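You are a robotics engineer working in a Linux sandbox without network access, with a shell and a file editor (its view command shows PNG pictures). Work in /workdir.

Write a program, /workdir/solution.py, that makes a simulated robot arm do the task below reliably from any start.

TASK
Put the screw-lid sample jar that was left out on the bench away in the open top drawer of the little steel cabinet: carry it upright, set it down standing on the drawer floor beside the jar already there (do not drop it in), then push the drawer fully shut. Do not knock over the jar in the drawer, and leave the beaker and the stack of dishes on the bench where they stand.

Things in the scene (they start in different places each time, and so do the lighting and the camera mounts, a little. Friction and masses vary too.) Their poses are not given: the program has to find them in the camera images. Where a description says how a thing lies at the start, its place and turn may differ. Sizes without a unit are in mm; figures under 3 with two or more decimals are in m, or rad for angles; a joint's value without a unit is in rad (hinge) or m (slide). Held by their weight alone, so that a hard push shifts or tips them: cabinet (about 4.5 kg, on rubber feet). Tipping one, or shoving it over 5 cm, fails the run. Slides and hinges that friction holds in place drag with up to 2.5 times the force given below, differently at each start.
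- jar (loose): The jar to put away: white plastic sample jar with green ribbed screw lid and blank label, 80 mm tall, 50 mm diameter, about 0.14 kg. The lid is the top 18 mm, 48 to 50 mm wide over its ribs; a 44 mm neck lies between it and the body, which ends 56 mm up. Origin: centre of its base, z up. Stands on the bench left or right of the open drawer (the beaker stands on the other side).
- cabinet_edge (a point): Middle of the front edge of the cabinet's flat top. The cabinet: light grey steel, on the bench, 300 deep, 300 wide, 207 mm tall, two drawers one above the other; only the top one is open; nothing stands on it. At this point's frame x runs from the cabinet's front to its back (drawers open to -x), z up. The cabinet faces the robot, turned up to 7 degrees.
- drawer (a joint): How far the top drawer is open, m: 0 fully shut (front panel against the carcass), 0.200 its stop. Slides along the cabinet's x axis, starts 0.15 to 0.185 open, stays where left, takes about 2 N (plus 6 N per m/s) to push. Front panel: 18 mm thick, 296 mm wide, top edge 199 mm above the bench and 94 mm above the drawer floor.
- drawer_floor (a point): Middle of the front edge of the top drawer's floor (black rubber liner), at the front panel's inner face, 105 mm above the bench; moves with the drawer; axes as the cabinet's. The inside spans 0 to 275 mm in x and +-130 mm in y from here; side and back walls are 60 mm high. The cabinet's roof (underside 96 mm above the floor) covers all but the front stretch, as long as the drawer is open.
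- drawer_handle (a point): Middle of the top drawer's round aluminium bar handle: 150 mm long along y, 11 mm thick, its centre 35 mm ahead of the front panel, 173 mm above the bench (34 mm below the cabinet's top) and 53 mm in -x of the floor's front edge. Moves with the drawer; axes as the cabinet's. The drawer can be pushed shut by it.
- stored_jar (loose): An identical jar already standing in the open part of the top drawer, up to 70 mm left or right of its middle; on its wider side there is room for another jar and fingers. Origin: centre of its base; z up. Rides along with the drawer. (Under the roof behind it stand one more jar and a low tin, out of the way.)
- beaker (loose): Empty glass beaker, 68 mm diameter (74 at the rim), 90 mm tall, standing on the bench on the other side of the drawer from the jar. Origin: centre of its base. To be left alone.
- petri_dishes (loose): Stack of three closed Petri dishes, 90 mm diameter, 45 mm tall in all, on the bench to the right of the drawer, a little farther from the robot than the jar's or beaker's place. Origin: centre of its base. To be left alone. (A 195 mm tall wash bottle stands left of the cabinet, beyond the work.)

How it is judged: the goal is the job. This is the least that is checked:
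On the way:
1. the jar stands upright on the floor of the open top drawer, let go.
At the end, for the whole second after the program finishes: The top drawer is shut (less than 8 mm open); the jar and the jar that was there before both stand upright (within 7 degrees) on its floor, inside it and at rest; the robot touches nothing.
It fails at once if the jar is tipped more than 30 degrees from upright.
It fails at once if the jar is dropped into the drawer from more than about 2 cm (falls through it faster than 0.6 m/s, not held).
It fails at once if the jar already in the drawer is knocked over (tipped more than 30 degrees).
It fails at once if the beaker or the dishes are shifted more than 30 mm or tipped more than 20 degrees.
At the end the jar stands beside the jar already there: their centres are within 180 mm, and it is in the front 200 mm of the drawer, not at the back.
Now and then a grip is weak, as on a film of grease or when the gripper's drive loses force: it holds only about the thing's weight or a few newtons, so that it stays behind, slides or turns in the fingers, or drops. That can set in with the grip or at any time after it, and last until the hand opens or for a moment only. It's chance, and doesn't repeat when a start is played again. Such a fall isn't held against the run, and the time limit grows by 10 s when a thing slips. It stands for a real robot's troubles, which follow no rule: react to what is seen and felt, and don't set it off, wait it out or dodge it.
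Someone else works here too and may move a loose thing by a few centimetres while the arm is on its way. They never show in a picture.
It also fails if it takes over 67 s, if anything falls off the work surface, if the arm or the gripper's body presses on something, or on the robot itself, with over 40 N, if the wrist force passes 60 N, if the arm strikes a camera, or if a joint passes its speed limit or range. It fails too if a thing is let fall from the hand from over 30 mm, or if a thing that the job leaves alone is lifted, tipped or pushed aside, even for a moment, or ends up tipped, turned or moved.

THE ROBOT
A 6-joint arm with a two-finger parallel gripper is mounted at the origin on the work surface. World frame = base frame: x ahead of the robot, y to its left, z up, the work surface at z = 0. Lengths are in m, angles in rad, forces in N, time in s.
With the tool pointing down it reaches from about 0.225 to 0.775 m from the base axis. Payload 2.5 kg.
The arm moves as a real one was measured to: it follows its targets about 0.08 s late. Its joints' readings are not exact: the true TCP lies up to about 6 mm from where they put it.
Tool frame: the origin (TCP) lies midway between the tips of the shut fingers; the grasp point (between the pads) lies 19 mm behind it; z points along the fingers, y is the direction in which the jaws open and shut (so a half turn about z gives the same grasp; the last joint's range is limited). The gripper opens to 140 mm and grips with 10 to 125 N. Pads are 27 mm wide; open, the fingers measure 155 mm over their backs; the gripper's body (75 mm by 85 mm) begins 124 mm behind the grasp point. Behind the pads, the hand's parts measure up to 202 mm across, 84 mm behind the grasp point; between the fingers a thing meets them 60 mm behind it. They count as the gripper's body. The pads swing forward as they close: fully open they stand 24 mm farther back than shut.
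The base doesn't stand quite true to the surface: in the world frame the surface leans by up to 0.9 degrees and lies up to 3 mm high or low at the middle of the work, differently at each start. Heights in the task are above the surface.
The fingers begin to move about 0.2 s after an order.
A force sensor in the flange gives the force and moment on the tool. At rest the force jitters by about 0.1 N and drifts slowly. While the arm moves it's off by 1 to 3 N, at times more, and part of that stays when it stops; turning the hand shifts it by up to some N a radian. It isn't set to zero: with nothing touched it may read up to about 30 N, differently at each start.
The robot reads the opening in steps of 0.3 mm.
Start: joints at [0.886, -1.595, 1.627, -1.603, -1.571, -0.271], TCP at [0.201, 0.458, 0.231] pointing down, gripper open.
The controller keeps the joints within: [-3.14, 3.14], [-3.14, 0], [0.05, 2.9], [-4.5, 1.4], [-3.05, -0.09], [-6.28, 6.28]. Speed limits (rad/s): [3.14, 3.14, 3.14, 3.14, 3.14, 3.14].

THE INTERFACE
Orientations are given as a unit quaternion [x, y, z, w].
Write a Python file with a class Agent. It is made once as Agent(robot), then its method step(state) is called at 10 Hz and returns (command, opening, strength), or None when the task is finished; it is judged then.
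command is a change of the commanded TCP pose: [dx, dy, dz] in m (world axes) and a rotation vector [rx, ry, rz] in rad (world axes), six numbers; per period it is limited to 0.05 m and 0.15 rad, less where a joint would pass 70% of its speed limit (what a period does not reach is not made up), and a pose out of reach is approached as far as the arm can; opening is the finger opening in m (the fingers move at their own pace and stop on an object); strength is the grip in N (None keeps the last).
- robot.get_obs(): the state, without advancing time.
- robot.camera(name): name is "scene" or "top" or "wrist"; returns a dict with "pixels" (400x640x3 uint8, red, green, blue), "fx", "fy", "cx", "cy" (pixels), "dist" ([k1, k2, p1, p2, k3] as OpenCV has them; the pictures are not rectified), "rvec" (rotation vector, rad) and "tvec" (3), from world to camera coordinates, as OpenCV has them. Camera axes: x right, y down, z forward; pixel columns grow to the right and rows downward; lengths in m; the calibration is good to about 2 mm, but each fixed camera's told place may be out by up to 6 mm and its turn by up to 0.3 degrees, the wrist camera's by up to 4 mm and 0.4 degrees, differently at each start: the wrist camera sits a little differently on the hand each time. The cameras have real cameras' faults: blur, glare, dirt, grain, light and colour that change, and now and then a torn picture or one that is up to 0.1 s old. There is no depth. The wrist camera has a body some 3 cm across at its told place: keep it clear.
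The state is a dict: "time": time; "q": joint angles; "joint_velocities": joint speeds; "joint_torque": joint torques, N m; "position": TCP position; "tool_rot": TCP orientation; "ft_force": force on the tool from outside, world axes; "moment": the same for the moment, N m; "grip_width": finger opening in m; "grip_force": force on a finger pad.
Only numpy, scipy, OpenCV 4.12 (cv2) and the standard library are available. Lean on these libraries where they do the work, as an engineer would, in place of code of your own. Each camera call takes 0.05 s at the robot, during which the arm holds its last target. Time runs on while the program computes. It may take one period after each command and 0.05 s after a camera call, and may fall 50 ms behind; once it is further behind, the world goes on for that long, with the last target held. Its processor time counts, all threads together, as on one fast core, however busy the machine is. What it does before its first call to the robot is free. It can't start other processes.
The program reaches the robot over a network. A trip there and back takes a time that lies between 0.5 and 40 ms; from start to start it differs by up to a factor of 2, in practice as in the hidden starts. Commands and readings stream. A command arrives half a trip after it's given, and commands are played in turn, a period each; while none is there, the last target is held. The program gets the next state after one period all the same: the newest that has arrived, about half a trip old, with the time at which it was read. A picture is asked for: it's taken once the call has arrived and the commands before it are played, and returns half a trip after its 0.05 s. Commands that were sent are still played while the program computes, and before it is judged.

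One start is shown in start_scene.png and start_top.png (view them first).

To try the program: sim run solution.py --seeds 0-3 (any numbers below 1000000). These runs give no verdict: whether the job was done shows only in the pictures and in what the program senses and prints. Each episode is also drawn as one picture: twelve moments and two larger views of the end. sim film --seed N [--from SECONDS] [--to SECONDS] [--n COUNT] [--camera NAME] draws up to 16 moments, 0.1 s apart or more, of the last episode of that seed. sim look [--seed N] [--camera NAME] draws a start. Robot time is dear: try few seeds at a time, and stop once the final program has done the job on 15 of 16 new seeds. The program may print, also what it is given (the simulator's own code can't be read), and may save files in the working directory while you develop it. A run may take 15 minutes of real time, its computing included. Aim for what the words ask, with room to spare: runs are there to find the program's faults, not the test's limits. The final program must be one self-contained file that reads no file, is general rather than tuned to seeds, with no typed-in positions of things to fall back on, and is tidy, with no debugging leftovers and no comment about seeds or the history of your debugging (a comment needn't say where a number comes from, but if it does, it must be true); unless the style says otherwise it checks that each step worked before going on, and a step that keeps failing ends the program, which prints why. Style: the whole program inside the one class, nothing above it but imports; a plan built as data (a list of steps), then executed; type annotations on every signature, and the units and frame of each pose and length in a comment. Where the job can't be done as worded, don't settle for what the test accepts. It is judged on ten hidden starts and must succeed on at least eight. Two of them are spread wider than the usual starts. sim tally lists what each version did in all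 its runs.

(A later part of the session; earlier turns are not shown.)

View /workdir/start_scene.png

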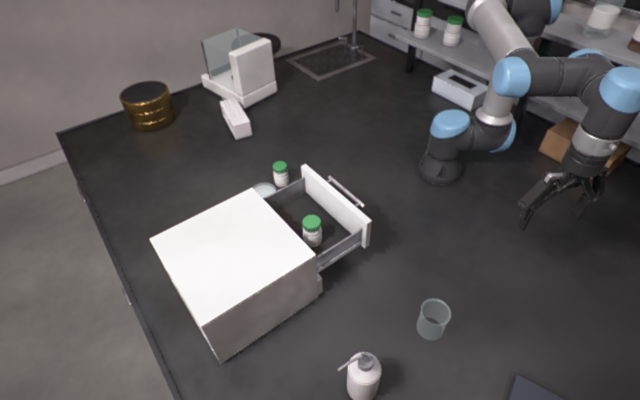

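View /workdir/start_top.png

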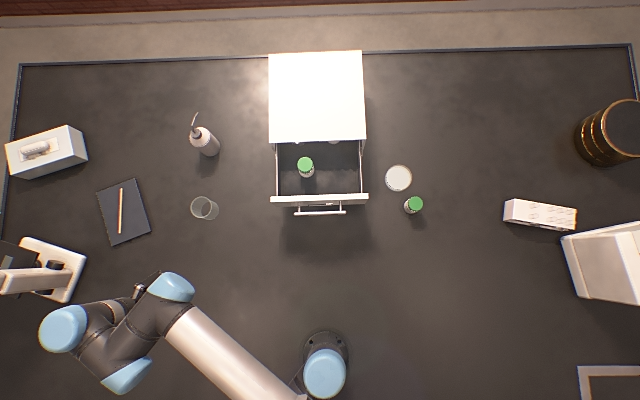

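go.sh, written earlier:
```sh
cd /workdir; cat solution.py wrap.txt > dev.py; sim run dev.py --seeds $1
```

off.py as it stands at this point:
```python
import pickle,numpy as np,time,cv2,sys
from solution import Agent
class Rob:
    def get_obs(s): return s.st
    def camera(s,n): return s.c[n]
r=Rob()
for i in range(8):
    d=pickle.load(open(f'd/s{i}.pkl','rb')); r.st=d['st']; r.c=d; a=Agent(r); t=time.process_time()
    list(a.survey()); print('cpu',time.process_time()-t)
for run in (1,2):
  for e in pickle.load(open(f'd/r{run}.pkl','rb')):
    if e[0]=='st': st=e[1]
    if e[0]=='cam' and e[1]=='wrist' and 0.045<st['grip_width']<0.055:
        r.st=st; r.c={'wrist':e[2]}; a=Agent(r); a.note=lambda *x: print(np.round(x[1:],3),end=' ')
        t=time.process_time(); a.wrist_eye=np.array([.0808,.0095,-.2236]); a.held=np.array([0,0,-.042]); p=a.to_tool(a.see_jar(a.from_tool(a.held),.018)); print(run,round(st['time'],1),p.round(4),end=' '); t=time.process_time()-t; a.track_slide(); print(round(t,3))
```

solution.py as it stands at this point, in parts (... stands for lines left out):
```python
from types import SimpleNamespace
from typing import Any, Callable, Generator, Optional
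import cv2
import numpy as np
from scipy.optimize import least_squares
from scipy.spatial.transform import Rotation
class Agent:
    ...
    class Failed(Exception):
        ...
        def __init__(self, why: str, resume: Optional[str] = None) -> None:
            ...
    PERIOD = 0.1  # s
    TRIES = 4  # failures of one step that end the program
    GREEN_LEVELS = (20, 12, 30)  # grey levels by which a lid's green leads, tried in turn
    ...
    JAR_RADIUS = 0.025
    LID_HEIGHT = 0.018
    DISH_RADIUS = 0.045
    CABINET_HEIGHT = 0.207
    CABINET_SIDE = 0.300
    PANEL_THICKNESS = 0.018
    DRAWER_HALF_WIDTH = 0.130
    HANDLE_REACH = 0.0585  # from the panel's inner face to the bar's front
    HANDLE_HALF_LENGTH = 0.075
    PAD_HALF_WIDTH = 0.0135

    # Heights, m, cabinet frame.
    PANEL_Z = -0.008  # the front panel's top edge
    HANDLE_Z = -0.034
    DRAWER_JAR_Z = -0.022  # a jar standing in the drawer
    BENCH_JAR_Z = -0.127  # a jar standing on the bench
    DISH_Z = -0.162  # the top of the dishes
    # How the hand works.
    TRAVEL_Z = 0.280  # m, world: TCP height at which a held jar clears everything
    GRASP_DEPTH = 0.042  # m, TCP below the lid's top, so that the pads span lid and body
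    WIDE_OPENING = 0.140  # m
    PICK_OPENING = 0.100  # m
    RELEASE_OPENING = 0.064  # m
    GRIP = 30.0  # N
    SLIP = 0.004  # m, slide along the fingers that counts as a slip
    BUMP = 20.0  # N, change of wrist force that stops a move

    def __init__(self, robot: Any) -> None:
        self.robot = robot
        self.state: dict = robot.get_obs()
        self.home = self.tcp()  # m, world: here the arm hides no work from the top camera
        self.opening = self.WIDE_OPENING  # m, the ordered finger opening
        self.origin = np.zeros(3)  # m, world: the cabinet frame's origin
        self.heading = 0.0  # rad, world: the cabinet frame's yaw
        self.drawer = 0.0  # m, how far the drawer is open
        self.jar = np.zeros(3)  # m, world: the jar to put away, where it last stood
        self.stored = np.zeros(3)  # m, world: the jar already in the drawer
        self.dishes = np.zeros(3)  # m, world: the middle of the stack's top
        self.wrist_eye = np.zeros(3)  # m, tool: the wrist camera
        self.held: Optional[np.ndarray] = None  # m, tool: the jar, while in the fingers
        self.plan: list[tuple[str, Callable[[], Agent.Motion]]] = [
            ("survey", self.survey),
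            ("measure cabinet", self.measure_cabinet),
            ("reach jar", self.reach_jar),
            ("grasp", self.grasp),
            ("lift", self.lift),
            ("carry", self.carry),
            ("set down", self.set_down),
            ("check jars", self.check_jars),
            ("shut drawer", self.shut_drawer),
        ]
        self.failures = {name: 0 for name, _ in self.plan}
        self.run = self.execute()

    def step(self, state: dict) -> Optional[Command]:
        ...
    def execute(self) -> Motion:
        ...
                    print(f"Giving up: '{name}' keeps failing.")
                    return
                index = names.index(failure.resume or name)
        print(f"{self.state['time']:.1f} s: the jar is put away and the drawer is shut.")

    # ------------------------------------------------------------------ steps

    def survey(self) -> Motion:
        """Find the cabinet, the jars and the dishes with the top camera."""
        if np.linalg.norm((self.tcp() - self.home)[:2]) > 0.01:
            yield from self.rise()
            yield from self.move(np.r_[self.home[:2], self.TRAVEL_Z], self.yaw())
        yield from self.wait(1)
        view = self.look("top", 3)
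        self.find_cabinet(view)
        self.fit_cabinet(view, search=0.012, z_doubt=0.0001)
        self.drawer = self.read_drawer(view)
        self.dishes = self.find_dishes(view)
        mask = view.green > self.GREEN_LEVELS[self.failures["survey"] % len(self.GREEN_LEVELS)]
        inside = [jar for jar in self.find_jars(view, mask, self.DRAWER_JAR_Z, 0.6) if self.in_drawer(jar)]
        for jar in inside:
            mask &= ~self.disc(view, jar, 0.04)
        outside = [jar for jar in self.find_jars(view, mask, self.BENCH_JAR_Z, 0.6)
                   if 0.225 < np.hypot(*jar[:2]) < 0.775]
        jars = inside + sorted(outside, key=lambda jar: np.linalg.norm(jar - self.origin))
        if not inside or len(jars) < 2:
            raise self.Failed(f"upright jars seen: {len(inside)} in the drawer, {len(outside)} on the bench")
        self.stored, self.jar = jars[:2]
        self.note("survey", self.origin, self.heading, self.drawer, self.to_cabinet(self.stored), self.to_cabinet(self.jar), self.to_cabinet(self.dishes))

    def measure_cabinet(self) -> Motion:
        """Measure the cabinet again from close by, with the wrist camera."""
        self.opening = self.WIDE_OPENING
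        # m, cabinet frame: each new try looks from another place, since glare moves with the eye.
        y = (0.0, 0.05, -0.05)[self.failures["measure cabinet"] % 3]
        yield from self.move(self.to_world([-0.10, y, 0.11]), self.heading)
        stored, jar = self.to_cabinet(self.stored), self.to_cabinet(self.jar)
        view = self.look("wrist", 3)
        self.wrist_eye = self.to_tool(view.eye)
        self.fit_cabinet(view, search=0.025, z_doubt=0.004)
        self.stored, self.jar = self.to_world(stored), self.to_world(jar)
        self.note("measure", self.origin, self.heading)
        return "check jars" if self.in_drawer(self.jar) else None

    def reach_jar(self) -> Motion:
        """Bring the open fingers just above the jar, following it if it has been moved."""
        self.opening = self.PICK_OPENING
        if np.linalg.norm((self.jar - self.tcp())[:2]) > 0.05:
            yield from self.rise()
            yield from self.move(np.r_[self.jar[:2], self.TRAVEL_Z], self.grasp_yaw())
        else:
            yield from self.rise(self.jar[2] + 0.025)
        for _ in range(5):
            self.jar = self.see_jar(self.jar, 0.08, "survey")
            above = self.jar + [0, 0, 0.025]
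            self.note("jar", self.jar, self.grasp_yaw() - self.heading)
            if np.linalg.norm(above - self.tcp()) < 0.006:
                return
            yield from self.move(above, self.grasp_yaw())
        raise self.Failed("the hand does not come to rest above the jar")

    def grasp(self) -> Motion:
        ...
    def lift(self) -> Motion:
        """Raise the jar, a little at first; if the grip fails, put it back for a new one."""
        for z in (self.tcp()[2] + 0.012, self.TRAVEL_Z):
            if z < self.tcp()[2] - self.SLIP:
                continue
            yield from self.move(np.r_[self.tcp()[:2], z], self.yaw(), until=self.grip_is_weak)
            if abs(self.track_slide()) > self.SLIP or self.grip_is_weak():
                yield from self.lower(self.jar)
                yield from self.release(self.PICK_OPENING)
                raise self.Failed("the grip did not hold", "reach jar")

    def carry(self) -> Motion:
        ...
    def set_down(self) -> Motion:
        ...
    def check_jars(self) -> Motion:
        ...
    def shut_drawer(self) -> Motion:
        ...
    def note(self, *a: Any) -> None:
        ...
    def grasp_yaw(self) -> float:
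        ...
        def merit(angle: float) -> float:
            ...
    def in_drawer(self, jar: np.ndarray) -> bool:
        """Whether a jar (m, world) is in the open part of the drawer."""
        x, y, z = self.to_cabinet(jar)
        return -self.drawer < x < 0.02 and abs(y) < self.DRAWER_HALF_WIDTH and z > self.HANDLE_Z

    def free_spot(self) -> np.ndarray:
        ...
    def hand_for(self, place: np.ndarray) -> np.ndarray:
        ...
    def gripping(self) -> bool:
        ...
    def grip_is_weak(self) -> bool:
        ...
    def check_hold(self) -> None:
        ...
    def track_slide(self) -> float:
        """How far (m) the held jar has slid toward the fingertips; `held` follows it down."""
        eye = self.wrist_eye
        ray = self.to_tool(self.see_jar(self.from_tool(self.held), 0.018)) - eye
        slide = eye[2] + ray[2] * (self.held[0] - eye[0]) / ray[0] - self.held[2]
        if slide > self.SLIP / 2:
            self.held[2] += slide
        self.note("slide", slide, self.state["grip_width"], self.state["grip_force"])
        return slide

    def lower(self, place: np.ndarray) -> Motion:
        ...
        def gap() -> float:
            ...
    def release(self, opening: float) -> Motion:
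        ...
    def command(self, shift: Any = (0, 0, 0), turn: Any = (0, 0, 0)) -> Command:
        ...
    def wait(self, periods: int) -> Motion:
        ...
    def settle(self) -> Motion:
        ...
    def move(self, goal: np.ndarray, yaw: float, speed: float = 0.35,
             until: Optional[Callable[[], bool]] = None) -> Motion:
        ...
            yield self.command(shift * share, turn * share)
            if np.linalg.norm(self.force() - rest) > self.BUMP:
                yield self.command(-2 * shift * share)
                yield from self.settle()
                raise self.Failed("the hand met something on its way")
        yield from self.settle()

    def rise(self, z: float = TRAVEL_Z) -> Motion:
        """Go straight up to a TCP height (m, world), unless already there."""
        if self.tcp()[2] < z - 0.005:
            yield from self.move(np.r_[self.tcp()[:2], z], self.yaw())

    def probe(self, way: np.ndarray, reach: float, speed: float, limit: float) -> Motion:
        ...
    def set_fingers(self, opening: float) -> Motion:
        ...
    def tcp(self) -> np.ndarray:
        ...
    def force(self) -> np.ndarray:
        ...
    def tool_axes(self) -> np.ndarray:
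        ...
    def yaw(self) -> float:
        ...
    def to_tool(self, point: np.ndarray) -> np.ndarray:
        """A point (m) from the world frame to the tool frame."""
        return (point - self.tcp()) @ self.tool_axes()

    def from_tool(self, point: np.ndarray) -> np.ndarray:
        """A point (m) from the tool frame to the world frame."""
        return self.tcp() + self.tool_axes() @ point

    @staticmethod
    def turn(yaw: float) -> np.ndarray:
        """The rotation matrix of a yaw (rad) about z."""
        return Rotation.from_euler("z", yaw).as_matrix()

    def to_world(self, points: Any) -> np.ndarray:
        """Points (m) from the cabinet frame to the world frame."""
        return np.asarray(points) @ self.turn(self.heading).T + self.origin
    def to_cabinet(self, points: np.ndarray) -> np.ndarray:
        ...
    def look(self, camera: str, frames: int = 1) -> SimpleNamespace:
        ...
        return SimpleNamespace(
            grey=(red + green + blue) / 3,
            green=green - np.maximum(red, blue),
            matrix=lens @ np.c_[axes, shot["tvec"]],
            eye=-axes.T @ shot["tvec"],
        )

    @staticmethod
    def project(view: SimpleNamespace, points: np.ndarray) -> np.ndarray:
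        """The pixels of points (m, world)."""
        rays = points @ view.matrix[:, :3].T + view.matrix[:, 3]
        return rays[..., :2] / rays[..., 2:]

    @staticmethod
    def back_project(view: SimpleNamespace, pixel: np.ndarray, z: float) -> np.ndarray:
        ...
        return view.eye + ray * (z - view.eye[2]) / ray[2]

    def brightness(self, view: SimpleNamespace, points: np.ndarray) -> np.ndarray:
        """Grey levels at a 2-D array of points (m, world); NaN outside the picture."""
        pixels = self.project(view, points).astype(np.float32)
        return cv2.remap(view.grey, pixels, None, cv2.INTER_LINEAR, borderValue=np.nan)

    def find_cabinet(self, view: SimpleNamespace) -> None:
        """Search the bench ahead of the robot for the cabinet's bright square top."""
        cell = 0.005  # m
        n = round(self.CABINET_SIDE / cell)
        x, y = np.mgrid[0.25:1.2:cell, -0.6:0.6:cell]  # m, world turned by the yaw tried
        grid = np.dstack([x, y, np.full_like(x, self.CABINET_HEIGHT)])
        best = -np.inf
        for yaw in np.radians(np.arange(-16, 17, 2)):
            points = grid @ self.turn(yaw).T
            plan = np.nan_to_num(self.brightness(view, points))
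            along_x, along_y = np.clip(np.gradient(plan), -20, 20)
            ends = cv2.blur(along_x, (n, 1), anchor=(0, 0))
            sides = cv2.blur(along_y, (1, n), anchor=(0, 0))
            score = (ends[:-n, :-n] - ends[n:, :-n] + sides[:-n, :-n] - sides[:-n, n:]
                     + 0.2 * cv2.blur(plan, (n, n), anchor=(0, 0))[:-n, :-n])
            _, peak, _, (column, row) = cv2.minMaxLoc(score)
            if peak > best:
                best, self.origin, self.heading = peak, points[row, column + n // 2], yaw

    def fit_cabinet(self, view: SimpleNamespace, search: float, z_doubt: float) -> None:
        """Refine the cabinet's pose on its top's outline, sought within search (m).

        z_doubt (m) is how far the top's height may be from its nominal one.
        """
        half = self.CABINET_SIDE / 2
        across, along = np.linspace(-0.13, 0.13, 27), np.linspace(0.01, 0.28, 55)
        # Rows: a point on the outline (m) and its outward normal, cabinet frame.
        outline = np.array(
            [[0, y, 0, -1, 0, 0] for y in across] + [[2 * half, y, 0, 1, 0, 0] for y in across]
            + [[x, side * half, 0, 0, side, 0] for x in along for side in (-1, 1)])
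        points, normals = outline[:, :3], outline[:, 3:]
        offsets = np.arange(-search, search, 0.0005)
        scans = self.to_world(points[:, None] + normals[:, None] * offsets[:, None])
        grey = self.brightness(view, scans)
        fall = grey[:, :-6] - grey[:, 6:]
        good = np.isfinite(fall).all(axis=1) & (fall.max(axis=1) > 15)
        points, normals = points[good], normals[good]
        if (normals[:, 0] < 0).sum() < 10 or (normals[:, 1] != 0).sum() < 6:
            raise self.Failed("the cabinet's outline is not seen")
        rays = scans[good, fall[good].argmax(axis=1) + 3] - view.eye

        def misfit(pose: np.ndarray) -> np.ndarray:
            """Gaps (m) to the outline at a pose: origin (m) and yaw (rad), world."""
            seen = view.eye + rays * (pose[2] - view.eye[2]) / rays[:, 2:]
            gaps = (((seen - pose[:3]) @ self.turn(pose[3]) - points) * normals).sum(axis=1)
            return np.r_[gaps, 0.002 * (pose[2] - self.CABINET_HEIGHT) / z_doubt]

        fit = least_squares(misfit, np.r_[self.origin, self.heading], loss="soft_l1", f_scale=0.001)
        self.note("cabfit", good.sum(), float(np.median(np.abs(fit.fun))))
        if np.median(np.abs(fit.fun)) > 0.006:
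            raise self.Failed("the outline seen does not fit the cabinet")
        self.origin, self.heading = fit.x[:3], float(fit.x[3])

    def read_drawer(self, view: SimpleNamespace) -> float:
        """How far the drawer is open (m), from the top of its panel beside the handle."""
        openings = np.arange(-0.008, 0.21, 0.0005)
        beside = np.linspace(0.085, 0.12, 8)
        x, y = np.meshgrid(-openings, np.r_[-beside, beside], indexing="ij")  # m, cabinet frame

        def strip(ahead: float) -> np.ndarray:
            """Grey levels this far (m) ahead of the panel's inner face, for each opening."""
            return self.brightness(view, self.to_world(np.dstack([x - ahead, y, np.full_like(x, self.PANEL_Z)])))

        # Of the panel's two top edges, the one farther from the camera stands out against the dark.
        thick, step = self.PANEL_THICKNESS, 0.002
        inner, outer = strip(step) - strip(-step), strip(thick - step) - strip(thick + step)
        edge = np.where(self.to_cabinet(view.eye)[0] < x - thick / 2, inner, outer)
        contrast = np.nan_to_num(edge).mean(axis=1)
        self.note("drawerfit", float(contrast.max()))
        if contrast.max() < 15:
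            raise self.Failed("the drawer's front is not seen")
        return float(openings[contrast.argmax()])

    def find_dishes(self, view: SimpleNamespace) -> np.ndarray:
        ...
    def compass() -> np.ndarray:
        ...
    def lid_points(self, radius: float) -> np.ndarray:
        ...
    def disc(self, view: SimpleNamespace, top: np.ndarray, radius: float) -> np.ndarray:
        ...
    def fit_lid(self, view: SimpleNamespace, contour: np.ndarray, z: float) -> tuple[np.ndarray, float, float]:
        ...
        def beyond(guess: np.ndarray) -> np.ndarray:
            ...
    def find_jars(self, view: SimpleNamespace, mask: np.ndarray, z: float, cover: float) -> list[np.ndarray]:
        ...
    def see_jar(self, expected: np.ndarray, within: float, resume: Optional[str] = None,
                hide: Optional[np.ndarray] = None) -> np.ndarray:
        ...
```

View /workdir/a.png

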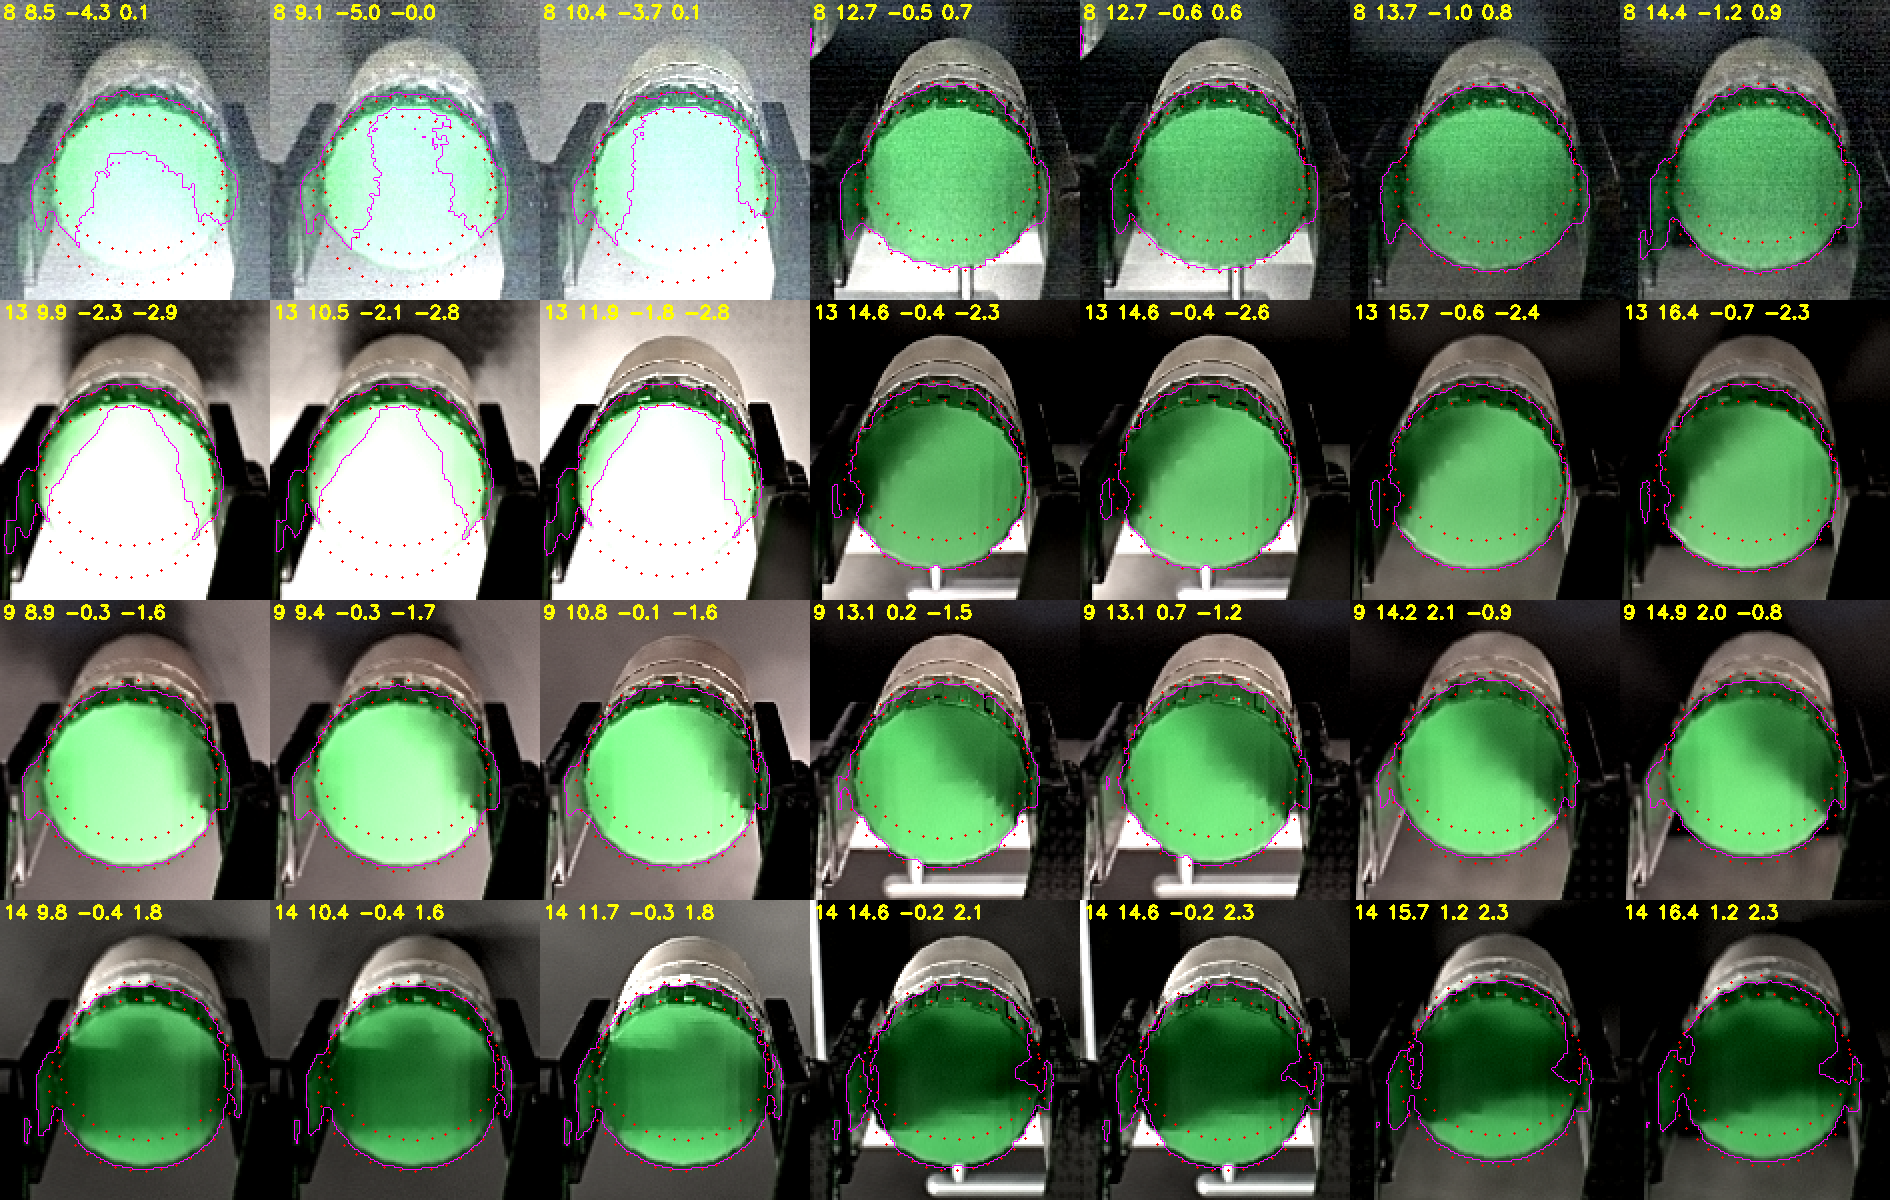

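```bash
cd /workdir; cat > ed.py <<'E'
s=open('solution.py').read()
def rep(a,b):
    global s
    assert s.count(a)==1,(s.count(a),a); s=s.replace(a,b)
def between(a,b,new):
    global s
    i=s.index(a); j=s.index(b,i); s=s[:i]+new+s[j:]
between('    def survey(self)','    def reach_jar','''    def survey(self) -> Motion:
        """Find the cabinet, the dishes and the jar on the bench with the fixed cameras."""
        if np.linalg.norm((self.tcp() - self.home)[:2]) > 0.01:
            yield from self.rise()
            yield from self.move(np.r_[self.home[:2], self.TRAVEL_Z], self.yaw())
        yield from self.wait(1)
        top, scene = self.look("top", 3), self.look("scene", 3)
        self.find_cabinet([top, scene])
        self.dishes = self.find_dishes(top)
        found = []  # greenness, and position (m, world)
        for view in (top, scene):
            for jar in self.find_jars(view, view.green > self.green_level(), self.BENCH_JAR_Z, 0.6):
                pixel = self.project(view, jar)
                as_stored = self.back_project(view, pixel, self.origin[2] + self.DRAWER_JAR_Z)
                if jar[0] > 0 and 0.2 < np.hypot(*jar[:2]) < 0.8 and not self.in_drawer(as_stored):
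                    found.append((cv2.getRectSubPix(view.green, (5, 5), tuple(pixel)).mean(), jar))
        self.jar = max(found, key=lambda entry: entry[0])[1] if found else None
        self.note("survey", self.origin, self.heading, found, self.to_cabinet(self.dishes))

    def inspect_drawer(self) -> Motion:
        """Measure the cabinet, the drawer and the jars in it with the wrist camera."""
        self.opening = self.WIDE_OPENING
        # m, cabinet frame: each new try looks from another place, since glare moves with the eye.
        y = (0.0, 0.05, -0.05)[self.failures["inspect drawer"] % 3]
        yield from self.move(self.to_world([-0.10, y, 0.11]), self.heading)
        view = self.look("wrist", 3)
        self.wrist_eye = self.to_tool(view.eye)
        self.fit_cabinet(view)
        self.drawer = self.read_drawer(view)
        jars = self.find_jars(view, view.green > self.green_level(), self.DRAWER_JAR_Z, 0.3)
        jars = [jar for jar in jars if self.in_drawer(jar)]
        self.note("measure", self.origin, self.heading, self.drawer, *[self.to_cabinet(j) for j in jars])
        if not jars:
            raise self.Failed("no upright jar is seen in the drawer")
        self.stored = jars[0]
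        if self.jar is not None:
            self.jar[2] = self.origin[2] + self.BENCH_JAR_Z
            return None
        if len(jars) < 2:
            raise self.Failed("the jar to put away is not seen standing anywhere", "survey")
        return "shut drawer"  # the jar slipped into the drawer and stands there

''')
rep('("measure cabinet", self.measure_cabinet)','("inspect drawer", self.inspect_drawer)')
rep("self.jar = np.zeros(3)  # m, world: the jar to put away, where it last stood","self.jar: Optional[np.ndarray] = None  # m, world: the jar to put away, if seen")
rep('''return -self.drawer < x < 0.02 and abs(y) < self.DRAWER_HALF_WIDTH and z > self.HANDLE_Z''','''return -self.DRAWER_TRAVEL < x < 0.02 and abs(y) < self.DRAWER_HALF_WIDTH''')
rep("x, y, z = self.to_cabinet(jar)","x, y, _ = self.to_cabinet(jar)")
rep("is in the open part of the drawer","is where the open part of the drawer can be")
rep("    HANDLE_REACH =","    DRAWER_TRAVEL = 0.200\n    HANDLE_REACH =")
rep("np.arange(-0.008, 0.21, 0.0005)","np.arange(-0.008, self.DRAWER_TRAVEL + 0.01, 0.0005)")
between('    def find_cabinet','    def fit_cabinet','''    def find_cabinet(self, views: list[SimpleNamespace]) -> None:
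        """Search the bench ahead of the robot for the cabinet's bright square top."""
        cell = 0.005  # m
        n = round(self.CABINET_SIDE / cell)
        x, y = np.mgrid[0.25:1.2:cell, -0.6:0.6:cell]  # m, world turned by the yaw tried
        grid = np.dstack([x, y, np.full_like(x, self.CABINET_HEIGHT)])
        best = -np.inf
        for yaw in np.radians(np.arange(-16, 17, 2)):
            points = grid @ self.turn(yaw).T
            score = 0.0
            for view in views:
                plan = self.brightness(view, points)
                along_x, along_y = np.nan_to_num(np.clip(np.gradient(plan), -20, 20))
                ends = cv2.blur(along_x, (n, 1), anchor=(0, 0))
                sides = cv2.blur(along_y, (1, n), anchor=(0, 0))
                inside = cv2.blur(np.nan_to_num(plan), (n, n), anchor=(0, 0))
                score += (ends[:-n, :-n] - ends[n:, :-n] + sides[:-n, :-n] - sides[:-n, n:]
                          + 0.2 * inside[:-n, :-n])
            _, peak, _, (column, row) = cv2.minMaxLoc(score)
            if peak > best:
                best, self.origin, self.heading = peak, points[row, column + n // 2], yaw

''')
between('    def fit_cabinet','        points, normals = outline','''    def fit_cabinet(self, view: SimpleNamespace) -> None:
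        """Refine the cabinet's pose on the front and side edges of its top."""
        # Rows: a point on the outline (m) and its outward normal, cabinet frame.
        outline = np.array(
            [[0, y, 0, -1, 0, 0] for y in np.linspace(-0.12, 0.12, 25)]
            + [[x, side * self.CABINET_SIDE / 2, 0, 0, side, 0]
               for x in np.linspace(0.015, 0.115, 21) for side in (-1, 1)])
''')
rep("np.arange(-search, search, 0.0005)","np.arange(-0.03, 0.03, 0.0005)  # m, along the normals")
rep("0.002 * (pose[2] - self.CABINET_HEIGHT) / z_doubt]","0.5 * (pose[2] - self.CABINET_HEIGHT)]")
rep('''"""Gaps (m) to the outline at a pose: origin (m) and yaw (rad), world."""''','''"""Gaps (m) to the outline and to the nominal height; pose is x, y, z (m), yaw (rad), world."""''')
rep("> 0.006:\n            raise self.Failed(\"the outline","> 0.003:\n            raise self.Failed(\"the outline")
between("        # Of the panel's two","        self.note(\"drawerfit",'''        edge = strip(self.PANEL_THICKNESS - 0.002) - strip(self.PANEL_THICKNESS + 0.002)
        contrast = np.nan_to_num(edge).mean(axis=1)
''')
rep("from the top of its panel beside the handle","from its panel's outer top edge beside the handle")
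rep('''    @staticmethod
    def project(''','''    def green_level(self) -> float:
        """The greenness that marks a lid; each failure moves on to the next level."""
        return self.GREEN_LEVELS[sum(self.failures.values()) % len(self.GREEN_LEVELS)]

    @staticmethod
    def project(''')
rep("SLIP = 0.004","SLIP = 0.008")
rep("slide > self.SLIP / 2:","slide > 0.002:")
rep('''        for z in (self.tcp()[2] + 0.012, self.TRAVEL_Z):
            if z < self.tcp()[2] - self.SLIP:
                continue
            yield from self.move(np.r_[self.tcp()[:2], z], self.yaw(), until=self.grip_is_weak)
            if abs(self.track_slide()) > self.SLIP or self.grip_is_weak():''','''        for z in (self.jar[2] - self.GRASP_DEPTH + 0.018, self.TRAVEL_Z):  # m, world
            yield from self.rise(z, until=self.grip_is_weak)
            if self.track_slide() > self.SLIP or self.grip_is_weak():''')
rep("def rise(self, z: float = TRAVEL_Z)","def rise(self, z: float = TRAVEL_Z, until: Optional[Callable[[], bool]] = None)")
rep("yield from self.move(np.r_[self.tcp()[:2], z], self.yaw())","yield from self.move(np.r_[self.tcp()[:2], z], self.yaw(), until=until)")
rep("hides no work from the top camera","hides no work from the fixed cameras")
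open('solution.py','w').write(s)
E
python3 ed.py; cat > off.py <<'E'
import pickle,numpy as np,time,cv2,sys
from solution import Agent
np.set_printoptions(precision=3,suppress=True,linewidth=200)
class Rob:
    def get_obs(s): return s.st
    def camera(s,n): return s.c[n]
r=Rob()
for i in range(8):
    d=pickle.load(open(f'd/s{i}.pkl','rb')); r.st=d['st']
    for blank in (None,'top','scene'):
        r.c=dict(d)
        if blank: r.c[blank]=dict(d[blank],pixels=np.full((400,640,3),200,np.uint8))
        a=Agent(r); a.note=lambda *x:0; t=time.process_time()
        list(a.survey()); print(i,blank,a.origin,round(a.heading,3),a.jar,round(time.process_time()-t,2))
for run in range(0,15):
  L=pickle.load(open(f'd/r{run}.pkl','rb')); top=[e[2] for e in L if e[0]=='cam'][0]
  for e in L:
    if e[0]=='st': st=e[1]
    if e[0]=='cam' and e[1]=='wrist':
        r.st=st; r.c={'wrist':e[2],'top':top}; a=Agent(r); out=[]; a.note=lambda *x: out.append(x) if x[0] in('measure','drawerfit') else 0
        a.find_cabinet([a.look('top')]); a.jar=np.zeros(3); a.move=lambda *x:iter(()); list(a.inspect_drawer()); print(run,round(out[0][1]),*[np.round(x,4) for x in out[1][1:]]); break
E
OMP_NUM_THREADS=1 python3 off.py
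```

```text
0 None [ 0.652 -0.031  0.207] -0.14 [0.486 0.335 0.08 ] 0.13
0 top [ 0.65  -0.038  0.207] -0.105 [0.486 0.335 0.08 ] 0.11
0 scene [ 0.66  -0.034  0.207] -0.105 [0.507 0.344 0.08 ] 0.1
1 None [0.7   0.015 0.207] 0.0 [0.501 0.319 0.08 ] 0.12
1 top [0.7   0.02  0.207] 0.0 [0.501 0.321 0.08 ] 0.12
1 scene [0.705 0.01  0.207] 0.035 [0.501 0.319 0.08 ] 0.12
2 None [0.631 0.117 0.207] 0.105 [ 0.479 -0.393  0.08 ] 0.12
2 top [0.636 0.117 0.207] 0.105 [ 0.486 -0.397  0.08 ] 0.12
2 scene [0.626 0.121 0.207] 0.105 [ 0.479 -0.393  0.08 ] 0.12
3 None [0.678 0.044 0.207] -0.105 [ 0.48  -0.294  0.08 ] 0.14
3 top [0.674 0.05  0.207] -0.105 [ 0.476 -0.278  0.08 ] 0.13
3 scene [0.683 0.044 0.207] -0.105 [ 0.48  -0.294  0.08 ] 0.13
4 None [ 0.679 -0.029  0.207] -0.035 [0.527 0.329 0.08 ] 0.13
4 top [ 0.684 -0.029  0.207] -0.035 [0.528 0.326 0.08 ] 0.12
4 scene [ 0.674 -0.029  0.207] -0.035 [0.527 0.329 0.08 ] 0.11
5 None [ 0.672 -0.061  0.207] -0.105 [ 0.463 -0.423  0.08 ] 0.12
5 top [ 0.672 -0.061  0.207] -0.105 [ 0.459 -0.434  0.08 ] 0.12
5 scene [ 0.667 -0.06   0.207] -0.105 [ 0.463 -0.423  0.08 ] 0.12
6 None [0.689 0.106 0.207] -0.035 [0.405 0.289 0.08 ] 0.12
6 top [0.694 0.106 0.207] -0.035 [0.405 0.289 0.08 ] 0.11
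6 scene [0.685 0.113 0.207] -0.07 [0.412 0.297 0.08 ] 0.12
7 None [0.691 0.132 0.207] -0.07 [0.405 0.342 0.08 ] 0.12
7 top [0.691 0.132 0.207] -0.07 [0.397 0.34  0.08 ] 0.12
7 scene [0.696 0.132 0.207] -0.07 [0.405 0.342 0.08 ] 0.12
0 53 [ 0.656 -0.031  0.215] -0.0978 0.1755 [-0.115  0.05  -0.022]
1 58 [0.633 0.116 0.208] 0.1246 0.1605 [-0.1    0.069 -0.022]
2 51 [ 0.655 -0.031  0.215] -0.099 0.1755 [-0.116  0.049 -0.022]
3 190 [0.703 0.016 0.213] 0.0364 0.15 [-0.067 -0.027 -0.022]
4 148 [0.695 0.11  0.209] -0.0386 0.15 [-0.028  0.032 -0.022]
5 151 [0.675 0.04  0.21 ] -0.0864 0.1695 [-0.083 -0.048 -0.022]
6 95 [ 0.681 -0.061  0.209] -0.0825 0.17 [-0.101  0.04  -0.022]
7 161 [0.696 0.135 0.216] -0.0483 0.158 [-0.07  -0.069 -0.022]
8 139 [ 0.681 -0.03   0.213] -0.0124 0.1845 [-0.101  0.03  -0.022]
9 118 [0.696 0.09  0.209] 0.0794 0.1795 [-0.043 -0.071 -0.022]
10 151 [ 0.655 -0.112  0.209] 0.0831 0.1745 [-0.101 -0.054 -0.022]
12 184 [0.657 0.017 0.215] -0.0636 0.1595 [-0.089  0.011 -0.022]
13 72 [ 0.674 -0.098  0.207] -0.0675 0.167 [-0.076 -0.046 -0.022]
14 149 [ 0.705 -0.049  0.21 ] -0.0427 0.1515 [-0.069 -0.032 -0.022]
```

```bash
cd /workdir; sh go.sh 11 | grep -v "   lid\|cabfit"; cat > inj.txt <<'E'

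_B2=Agent
class Agent(_B2):
    def step(s,st):
        c=super().step(st)
        if c is not None and s.held is not None and not hasattr(s,'_t'):
            p=s.to_cabinet(s.tcp())
            if COND: s._t=st['time']; print('inject',st['time'],p)
        if c is not None and hasattr(s,'_t') and st['time']<s._t+0.25: c=(c[0],0.06,c[2])
        return c
E
cat solution.py wrap.txt > inj.py; sed 's/COND/(s.tcp()[2]>0.10)/' inj.txt >> inj.py; sim run inj.py --seeds 14 | grep -v "   lid\|cabfit"
cat solution.py wrap.txt > inj.py; sed 's/COND/(abs(p[1])<0.09 and s.tcp()[2]<0.275)/' inj.txt >> inj.py; sim run inj.py --seeds 15 | grep -v "   lid\|cabfit"
cat solution.py wrap.txt > inj.py; sed 's/COND/(s.tcp()[2]>0.27 and abs(p[1])<abs(s.to_cabinet(s.jar)[1])-0.01)/' inj.txt >> inj.py; sim run inj.py --seeds 16 | grep -v "   lid\|cabfit"
```

```text
seed 11: ran (30.33 s)
  peaks (forces smoothed over 0.04 s; joint_speed as a share of its limit): {'wrist_N': 13.23, 'joint_speed': 0.25}
  printed:
    0.1 survey [0.6553 0.1121 0.207 ] -0.1047 [(np.float32(53.50315), array([0.39076236, 0.47657363, 0.08      ])), (np.float32(46.826054), array([0.39585016, 0.47478114, 0.08      ]))] [-0.055 -0.475 -0.162]
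    3.0 drawerfit 104.504
    3.0 measure [0.6593 0.1154 0.2066] -0.0984 0.1525 [-0.0489  0.0366 -0.022 ]
    5.3 jar [0.3986 0.4798 0.0796] 0.0
    6.5 jar [0.3993 0.479  0.0796] 0.0
    7.7 jar [ 0.0005  0.0002 -0.0419]
    8.4 held [ 0.0005  0.0021 -0.0415] 0.0478 30.3324
    9.0 slide 0.0 0.0478 29.9362
    10.4 slide -0.0007 0.0478 29.9383
    12.6 stored [-0.05    0.0357 -0.022 ]
    12.6 slide -0.0003 0.0478 29.9415
    13.9 slide -0.0009 0.0478 29.9393
    14.6 slide -0.0006 0.0478 29.9395
    16.4 down True 0.0034
    18.0 placed [-0.0885 -0.0592 -0.022 ] [-0.0494  0.0357 -0.022 ]
    27.2 push True 0.0042
    28.8 drawerfit 193.6917
    28.8 drawer -0.0005
    28.8 s: the jar is put away and the drawer is shut.
    log 15
seed 11 drawn, picture: /workdir/pics/film_24_11.png
1 run
seed 14: stopped at 67.00 s: out of time (67.0 s, 0.45 s of it while the program computed)
  peaks (forces smoothed over 0.04 s; joint_speed as a share of its limit): {'wrist_N': 6.29, 'joint_speed': 0.31}
  printed:
    0.1 survey [0.6935 0.0025 0.207 ] 0.1047 [(np.float32(81.04371), array([ 0.49698026, -0.27868487,  0.08      ])), (np.float32(70.86232), array([ 0.49952717, -0.27860115,  0.08      ]))] [-0.12  -0.23  -0.162]
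    3.6 drawerfit 171.222
    3.6 measure [ 6.956e-01 -1.000e-04  2.122e-01] 0.1006 0.1695 [-0.0432  0.0299 -0.022 ]
    5.4 jar [ 0.5004 -0.2864  0.0852] 0.2618
    6.7 jar [ 0.4997 -0.2864  0.0852] 0.2618
    7.8 jar [-0.0001  0.0002 -0.042 ]
    8.5 held [ 0.0004 -0.0001 -0.0417] 0.0478 30.4658
    9.1 slide 0.0001 0.0478 30.0743
    inject 9.55 [-0.22385081 -0.26513665 -0.11116169]
    10.2 s: 'lift' failed: the jar fell from the fingers
    14.8 survey [0.6935 0.0025 0.207 ] 0.1047 [(np.float32(44.09979), array([ 0.55514812, -0.37569965,  0.08      ]))] [-0.12  -0.23  -0.162]
    18.3 drawerfit 170.6556
    18.3 measure [ 0.6957 -0.      0.2122] 0.1011 0.1695 [-0.0432  0.0296 -0.022 ]
    20.4 s: 'reach jar' failed: no upright lid is seen where a jar should be
    25.1 survey [0.6935 0.0025 0.207 ] 0.1047 [] [-0.12  -0.23  -0.162]
    28.5 drawerfit 170.1904
    28.5 measure [ 6.957e-01 -1.000e-04  2.122e-01] 0.1015 0.1695 [-0.0433  0.0299 -0.022 ]
    28.5 s: 'inspect drawer' failed: the jar to put away is not seen standing anywhere
    31.8 survey [0.6935 0.0025 0.207 ] 0.1047 [] [-0.12  -0.23  -0.162]
    35.1 drawerfit 119.3818
    35.1 measure [6.964e-01 5.000e-04 2.119e-01] 0.1013 0.17 [-0.0434  0.0297 -0.022 ]
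    35.1 s: 'inspect drawer' failed: the jar to put away is not seen standing anywhere
    38.2 survey [0.6935 0.0025 0.207 ] 0.1047 [(np.float32(46.83231), array([ 0.55677186, -0.37429118,  0.08      ]))] [-0.12  -0.23  -0.162]
    41.9 drawerfit 89.0841
    41.9 measure [ 6.949e-01 -4.000e-04  2.119e-01] 0.1009 0.17 [-0.0433  0.03   -0.022 ]
    43.8 s: 'reach jar' failed: no upright lid is seen where a jar should be
    48.4 survey [0.6935 0.0025 0.207 ] 0.1047 [] [-0.12  -0.23  -0.162]
    52.1 drawerfit 89.3638
    52.1 measure [ 6.948e-01 -4.000e-04  2.119e-01] 0.1008 0.17 [-0.0432  0.0301 -0.022 ]
    52.1 s: 'inspect drawer' failed: the jar to put away is not seen standing anywhere
    55.6 survey [0.6935 0.0025 0.207 ] 0.1047 [(np.float32(42.072105), array([ 0.55780008, -0.37048229,  0.08      ]))] [-0.12  -0.23  -0.162]
    59.1 drawerfit 169.7908
    59.1 measure [ 6.956e-01 -1.000e-04  2.121e-01] 0.1015 0.17 [-0.0432  0.0299 -0.022 ]
    61.2 jar [ 0.5508 -0.4165  0.0851] 0.0
    62.6 jar [ 0.5504 -0.4189  0.0851] 0.0
    63.8 jar [ 0.0005 -0.0033 -0.0419]
    log 16
    65.6 s: 'grasp' failed: the fingers stopped at 0.000 m
    66.4 jar [ 0.5336 -0.4282  0.0851] 0.0
seed 14 drawn, picture: /workdir/pics/film_25_14.png
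1 run
seed 15: ran (21.46 s, 0.06 s of it while the program computed)
  peaks (forces smoothed over 0.04 s; joint_speed as a share of its limit): {'wrist_N': 6.08, 'joint_speed': 0.26}
  printed:
    0.1 survey [0.6873 0.0333 0.207 ] -0.1047 [(np.float32(59.014034), array([0.38092093, 0.25760466, 0.08      ])), (np.float32(50.39246), array([0.37912922, 0.25430539, 0.08      ]))] [ 0.005 -0.335 -0.162]
    3.4 drawerfit 149.541
    3.4 measure [0.6921 0.0326 0.2106] -0.0965 0.169 [-0.1051  0.068  -0.022 ]
    5.2 jar [0.3851 0.2626 0.0836] 0.0
    6.5 jar [0.3855 0.2601 0.0836] 0.0
    7.7 jar [-0.0002  0.002  -0.042 ]
    8.4 held [ 0.0002 -0.0041 -0.0416] 0.0481 29.7606
    8.7 slide 0.0032 0.0498 3.2307
    8.7 slide 0.0001 0.0498 3.2307
    11.0 down False -0.0143
    11.0 slide -0.0144 0.0498 3.4617
    11.7 s: 'lift' failed: the grip did not hold
    12.6 jar [0.3855 0.2633 0.0836] 0.0
    13.8 jar [ 0.0001  0.0002 -0.0421]
    14.4 held [ 0.0005 -0.0041 -0.0417] 0.0481 29.7183
    15.0 slide 0.0 0.0481 29.829
    16.4 slide 0.0006 0.0481 29.8444
    18.2 stored [-0.1056  0.0678 -0.022 ]
    18.2 slide 0.0013 0.0481 29.8377
    inject 18.6333 [-0.10437113 -0.0476656   0.05593101]
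    19.2 s: 'set down' failed: no upright lid is seen where a jar should be
    19.2 s: 'set down' failed: no upright lid is seen where a jar should be
    19.2 s: 'set down' failed: no upright lid is seen where a jar should be
    19.2 s: 'set down' failed: no upright lid is seen where a jar should be
    Giving up: 'set down' keeps failing.
    log 17
seed 15 drawn, picture: /workdir/pics/film_26_15.png
1 run
seed 16: ran (43.03 s)
  peaks (forces smoothed over 0.04 s; joint_speed as a share of its limit): {'wrist_N': 5.69, 'joint_speed': 0.31}; upsets: ['jar was moved 20 mm at 6.8 s']
  printed:
    0.1 survey [0.6913 0.0259 0.207 ] -0.0349 [(np.float32(37.973354), array([ 0.47535267, -0.50837373,  0.08      ]))] [-0.04  -0.37  -0.162]
    3.5 drawerfit 163.7227
    3.5 measure [0.6928 0.0271 0.2137] -0.0221 0.1705 [-0.0913  0.0265 -0.022 ]
    6.4 jar [ 0.4766 -0.5034  0.0867] 0.0
    7.7 jar [ 0.496  -0.5065  0.0867] 0.0
    8.4 jar [ 0.495  -0.5066  0.0867] 0.0
    9.6 jar [-0.0012 -0.0002 -0.042 ]
    10.3 held [-0.0011 -0.0017 -0.0416] 0.0481 30.5112
    10.9 slide 0.0011 0.0481 30.1418
    12.2 slide 0.0008 0.0481 30.1495
    inject 12.7333 [-0.18249687 -0.5172389   0.06607744]
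    13.3 s: 'carry' failed: no upright lid is seen where a jar should be
    13.9 s: 'carry' failed: the jar fell from the fingers
    18.3 survey [0.6913 0.0259 0.207 ] -0.0349 [] [-0.04  -0.37  -0.162]
    21.7 drawerfit 157.8416
    21.7 measure [0.6928 0.0271 0.2136] -0.0222 0.1705 [-0.0914  0.0264 -0.022 ]
    21.7 s: 'inspect drawer' failed: the jar to put away is not seen standing anywhere
    24.9 survey [0.6913 0.0259 0.207 ] -0.0349 [] [-0.04  -0.37  -0.162]
    28.1 drawerfit 112.3471
    28.1 measure [0.6934 0.0275 0.2139] -0.0218 0.17 [-0.0914  0.0264 -0.022 ]
    28.1 s: 'inspect drawer' failed: the jar to put away is not seen standing anywhere
    31.2 survey [0.6913 0.0259 0.207 ] -0.0349 [] [-0.04  -0.37  -0.162]
    34.7 drawerfit 99.2036
    34.7 measure [0.6921 0.0267 0.2134] -0.0226 0.171 [-0.0919  0.0267 -0.022 ]
    34.7 s: 'inspect drawer' failed: the jar to put away is not seen standing anywhere
    38.1 survey [0.6913 0.0259 0.207 ] -0.0349 [] [-0.04  -0.37  -0.162]
    41.5 drawerfit 160.4179
    41.5 measure [0.6929 0.0272 0.2136] -0.0224 0.1705 [-0.0915  0.0266 -0.022 ]
    41.5 s: 'inspect drawer' failed: the jar to put away is not seen standing anywhere
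    Giving up: 'inspect drawer' keeps failing.
    log 18
seed 16 drawn, picture: /workdir/pics/film_27_16.png
1 run
```

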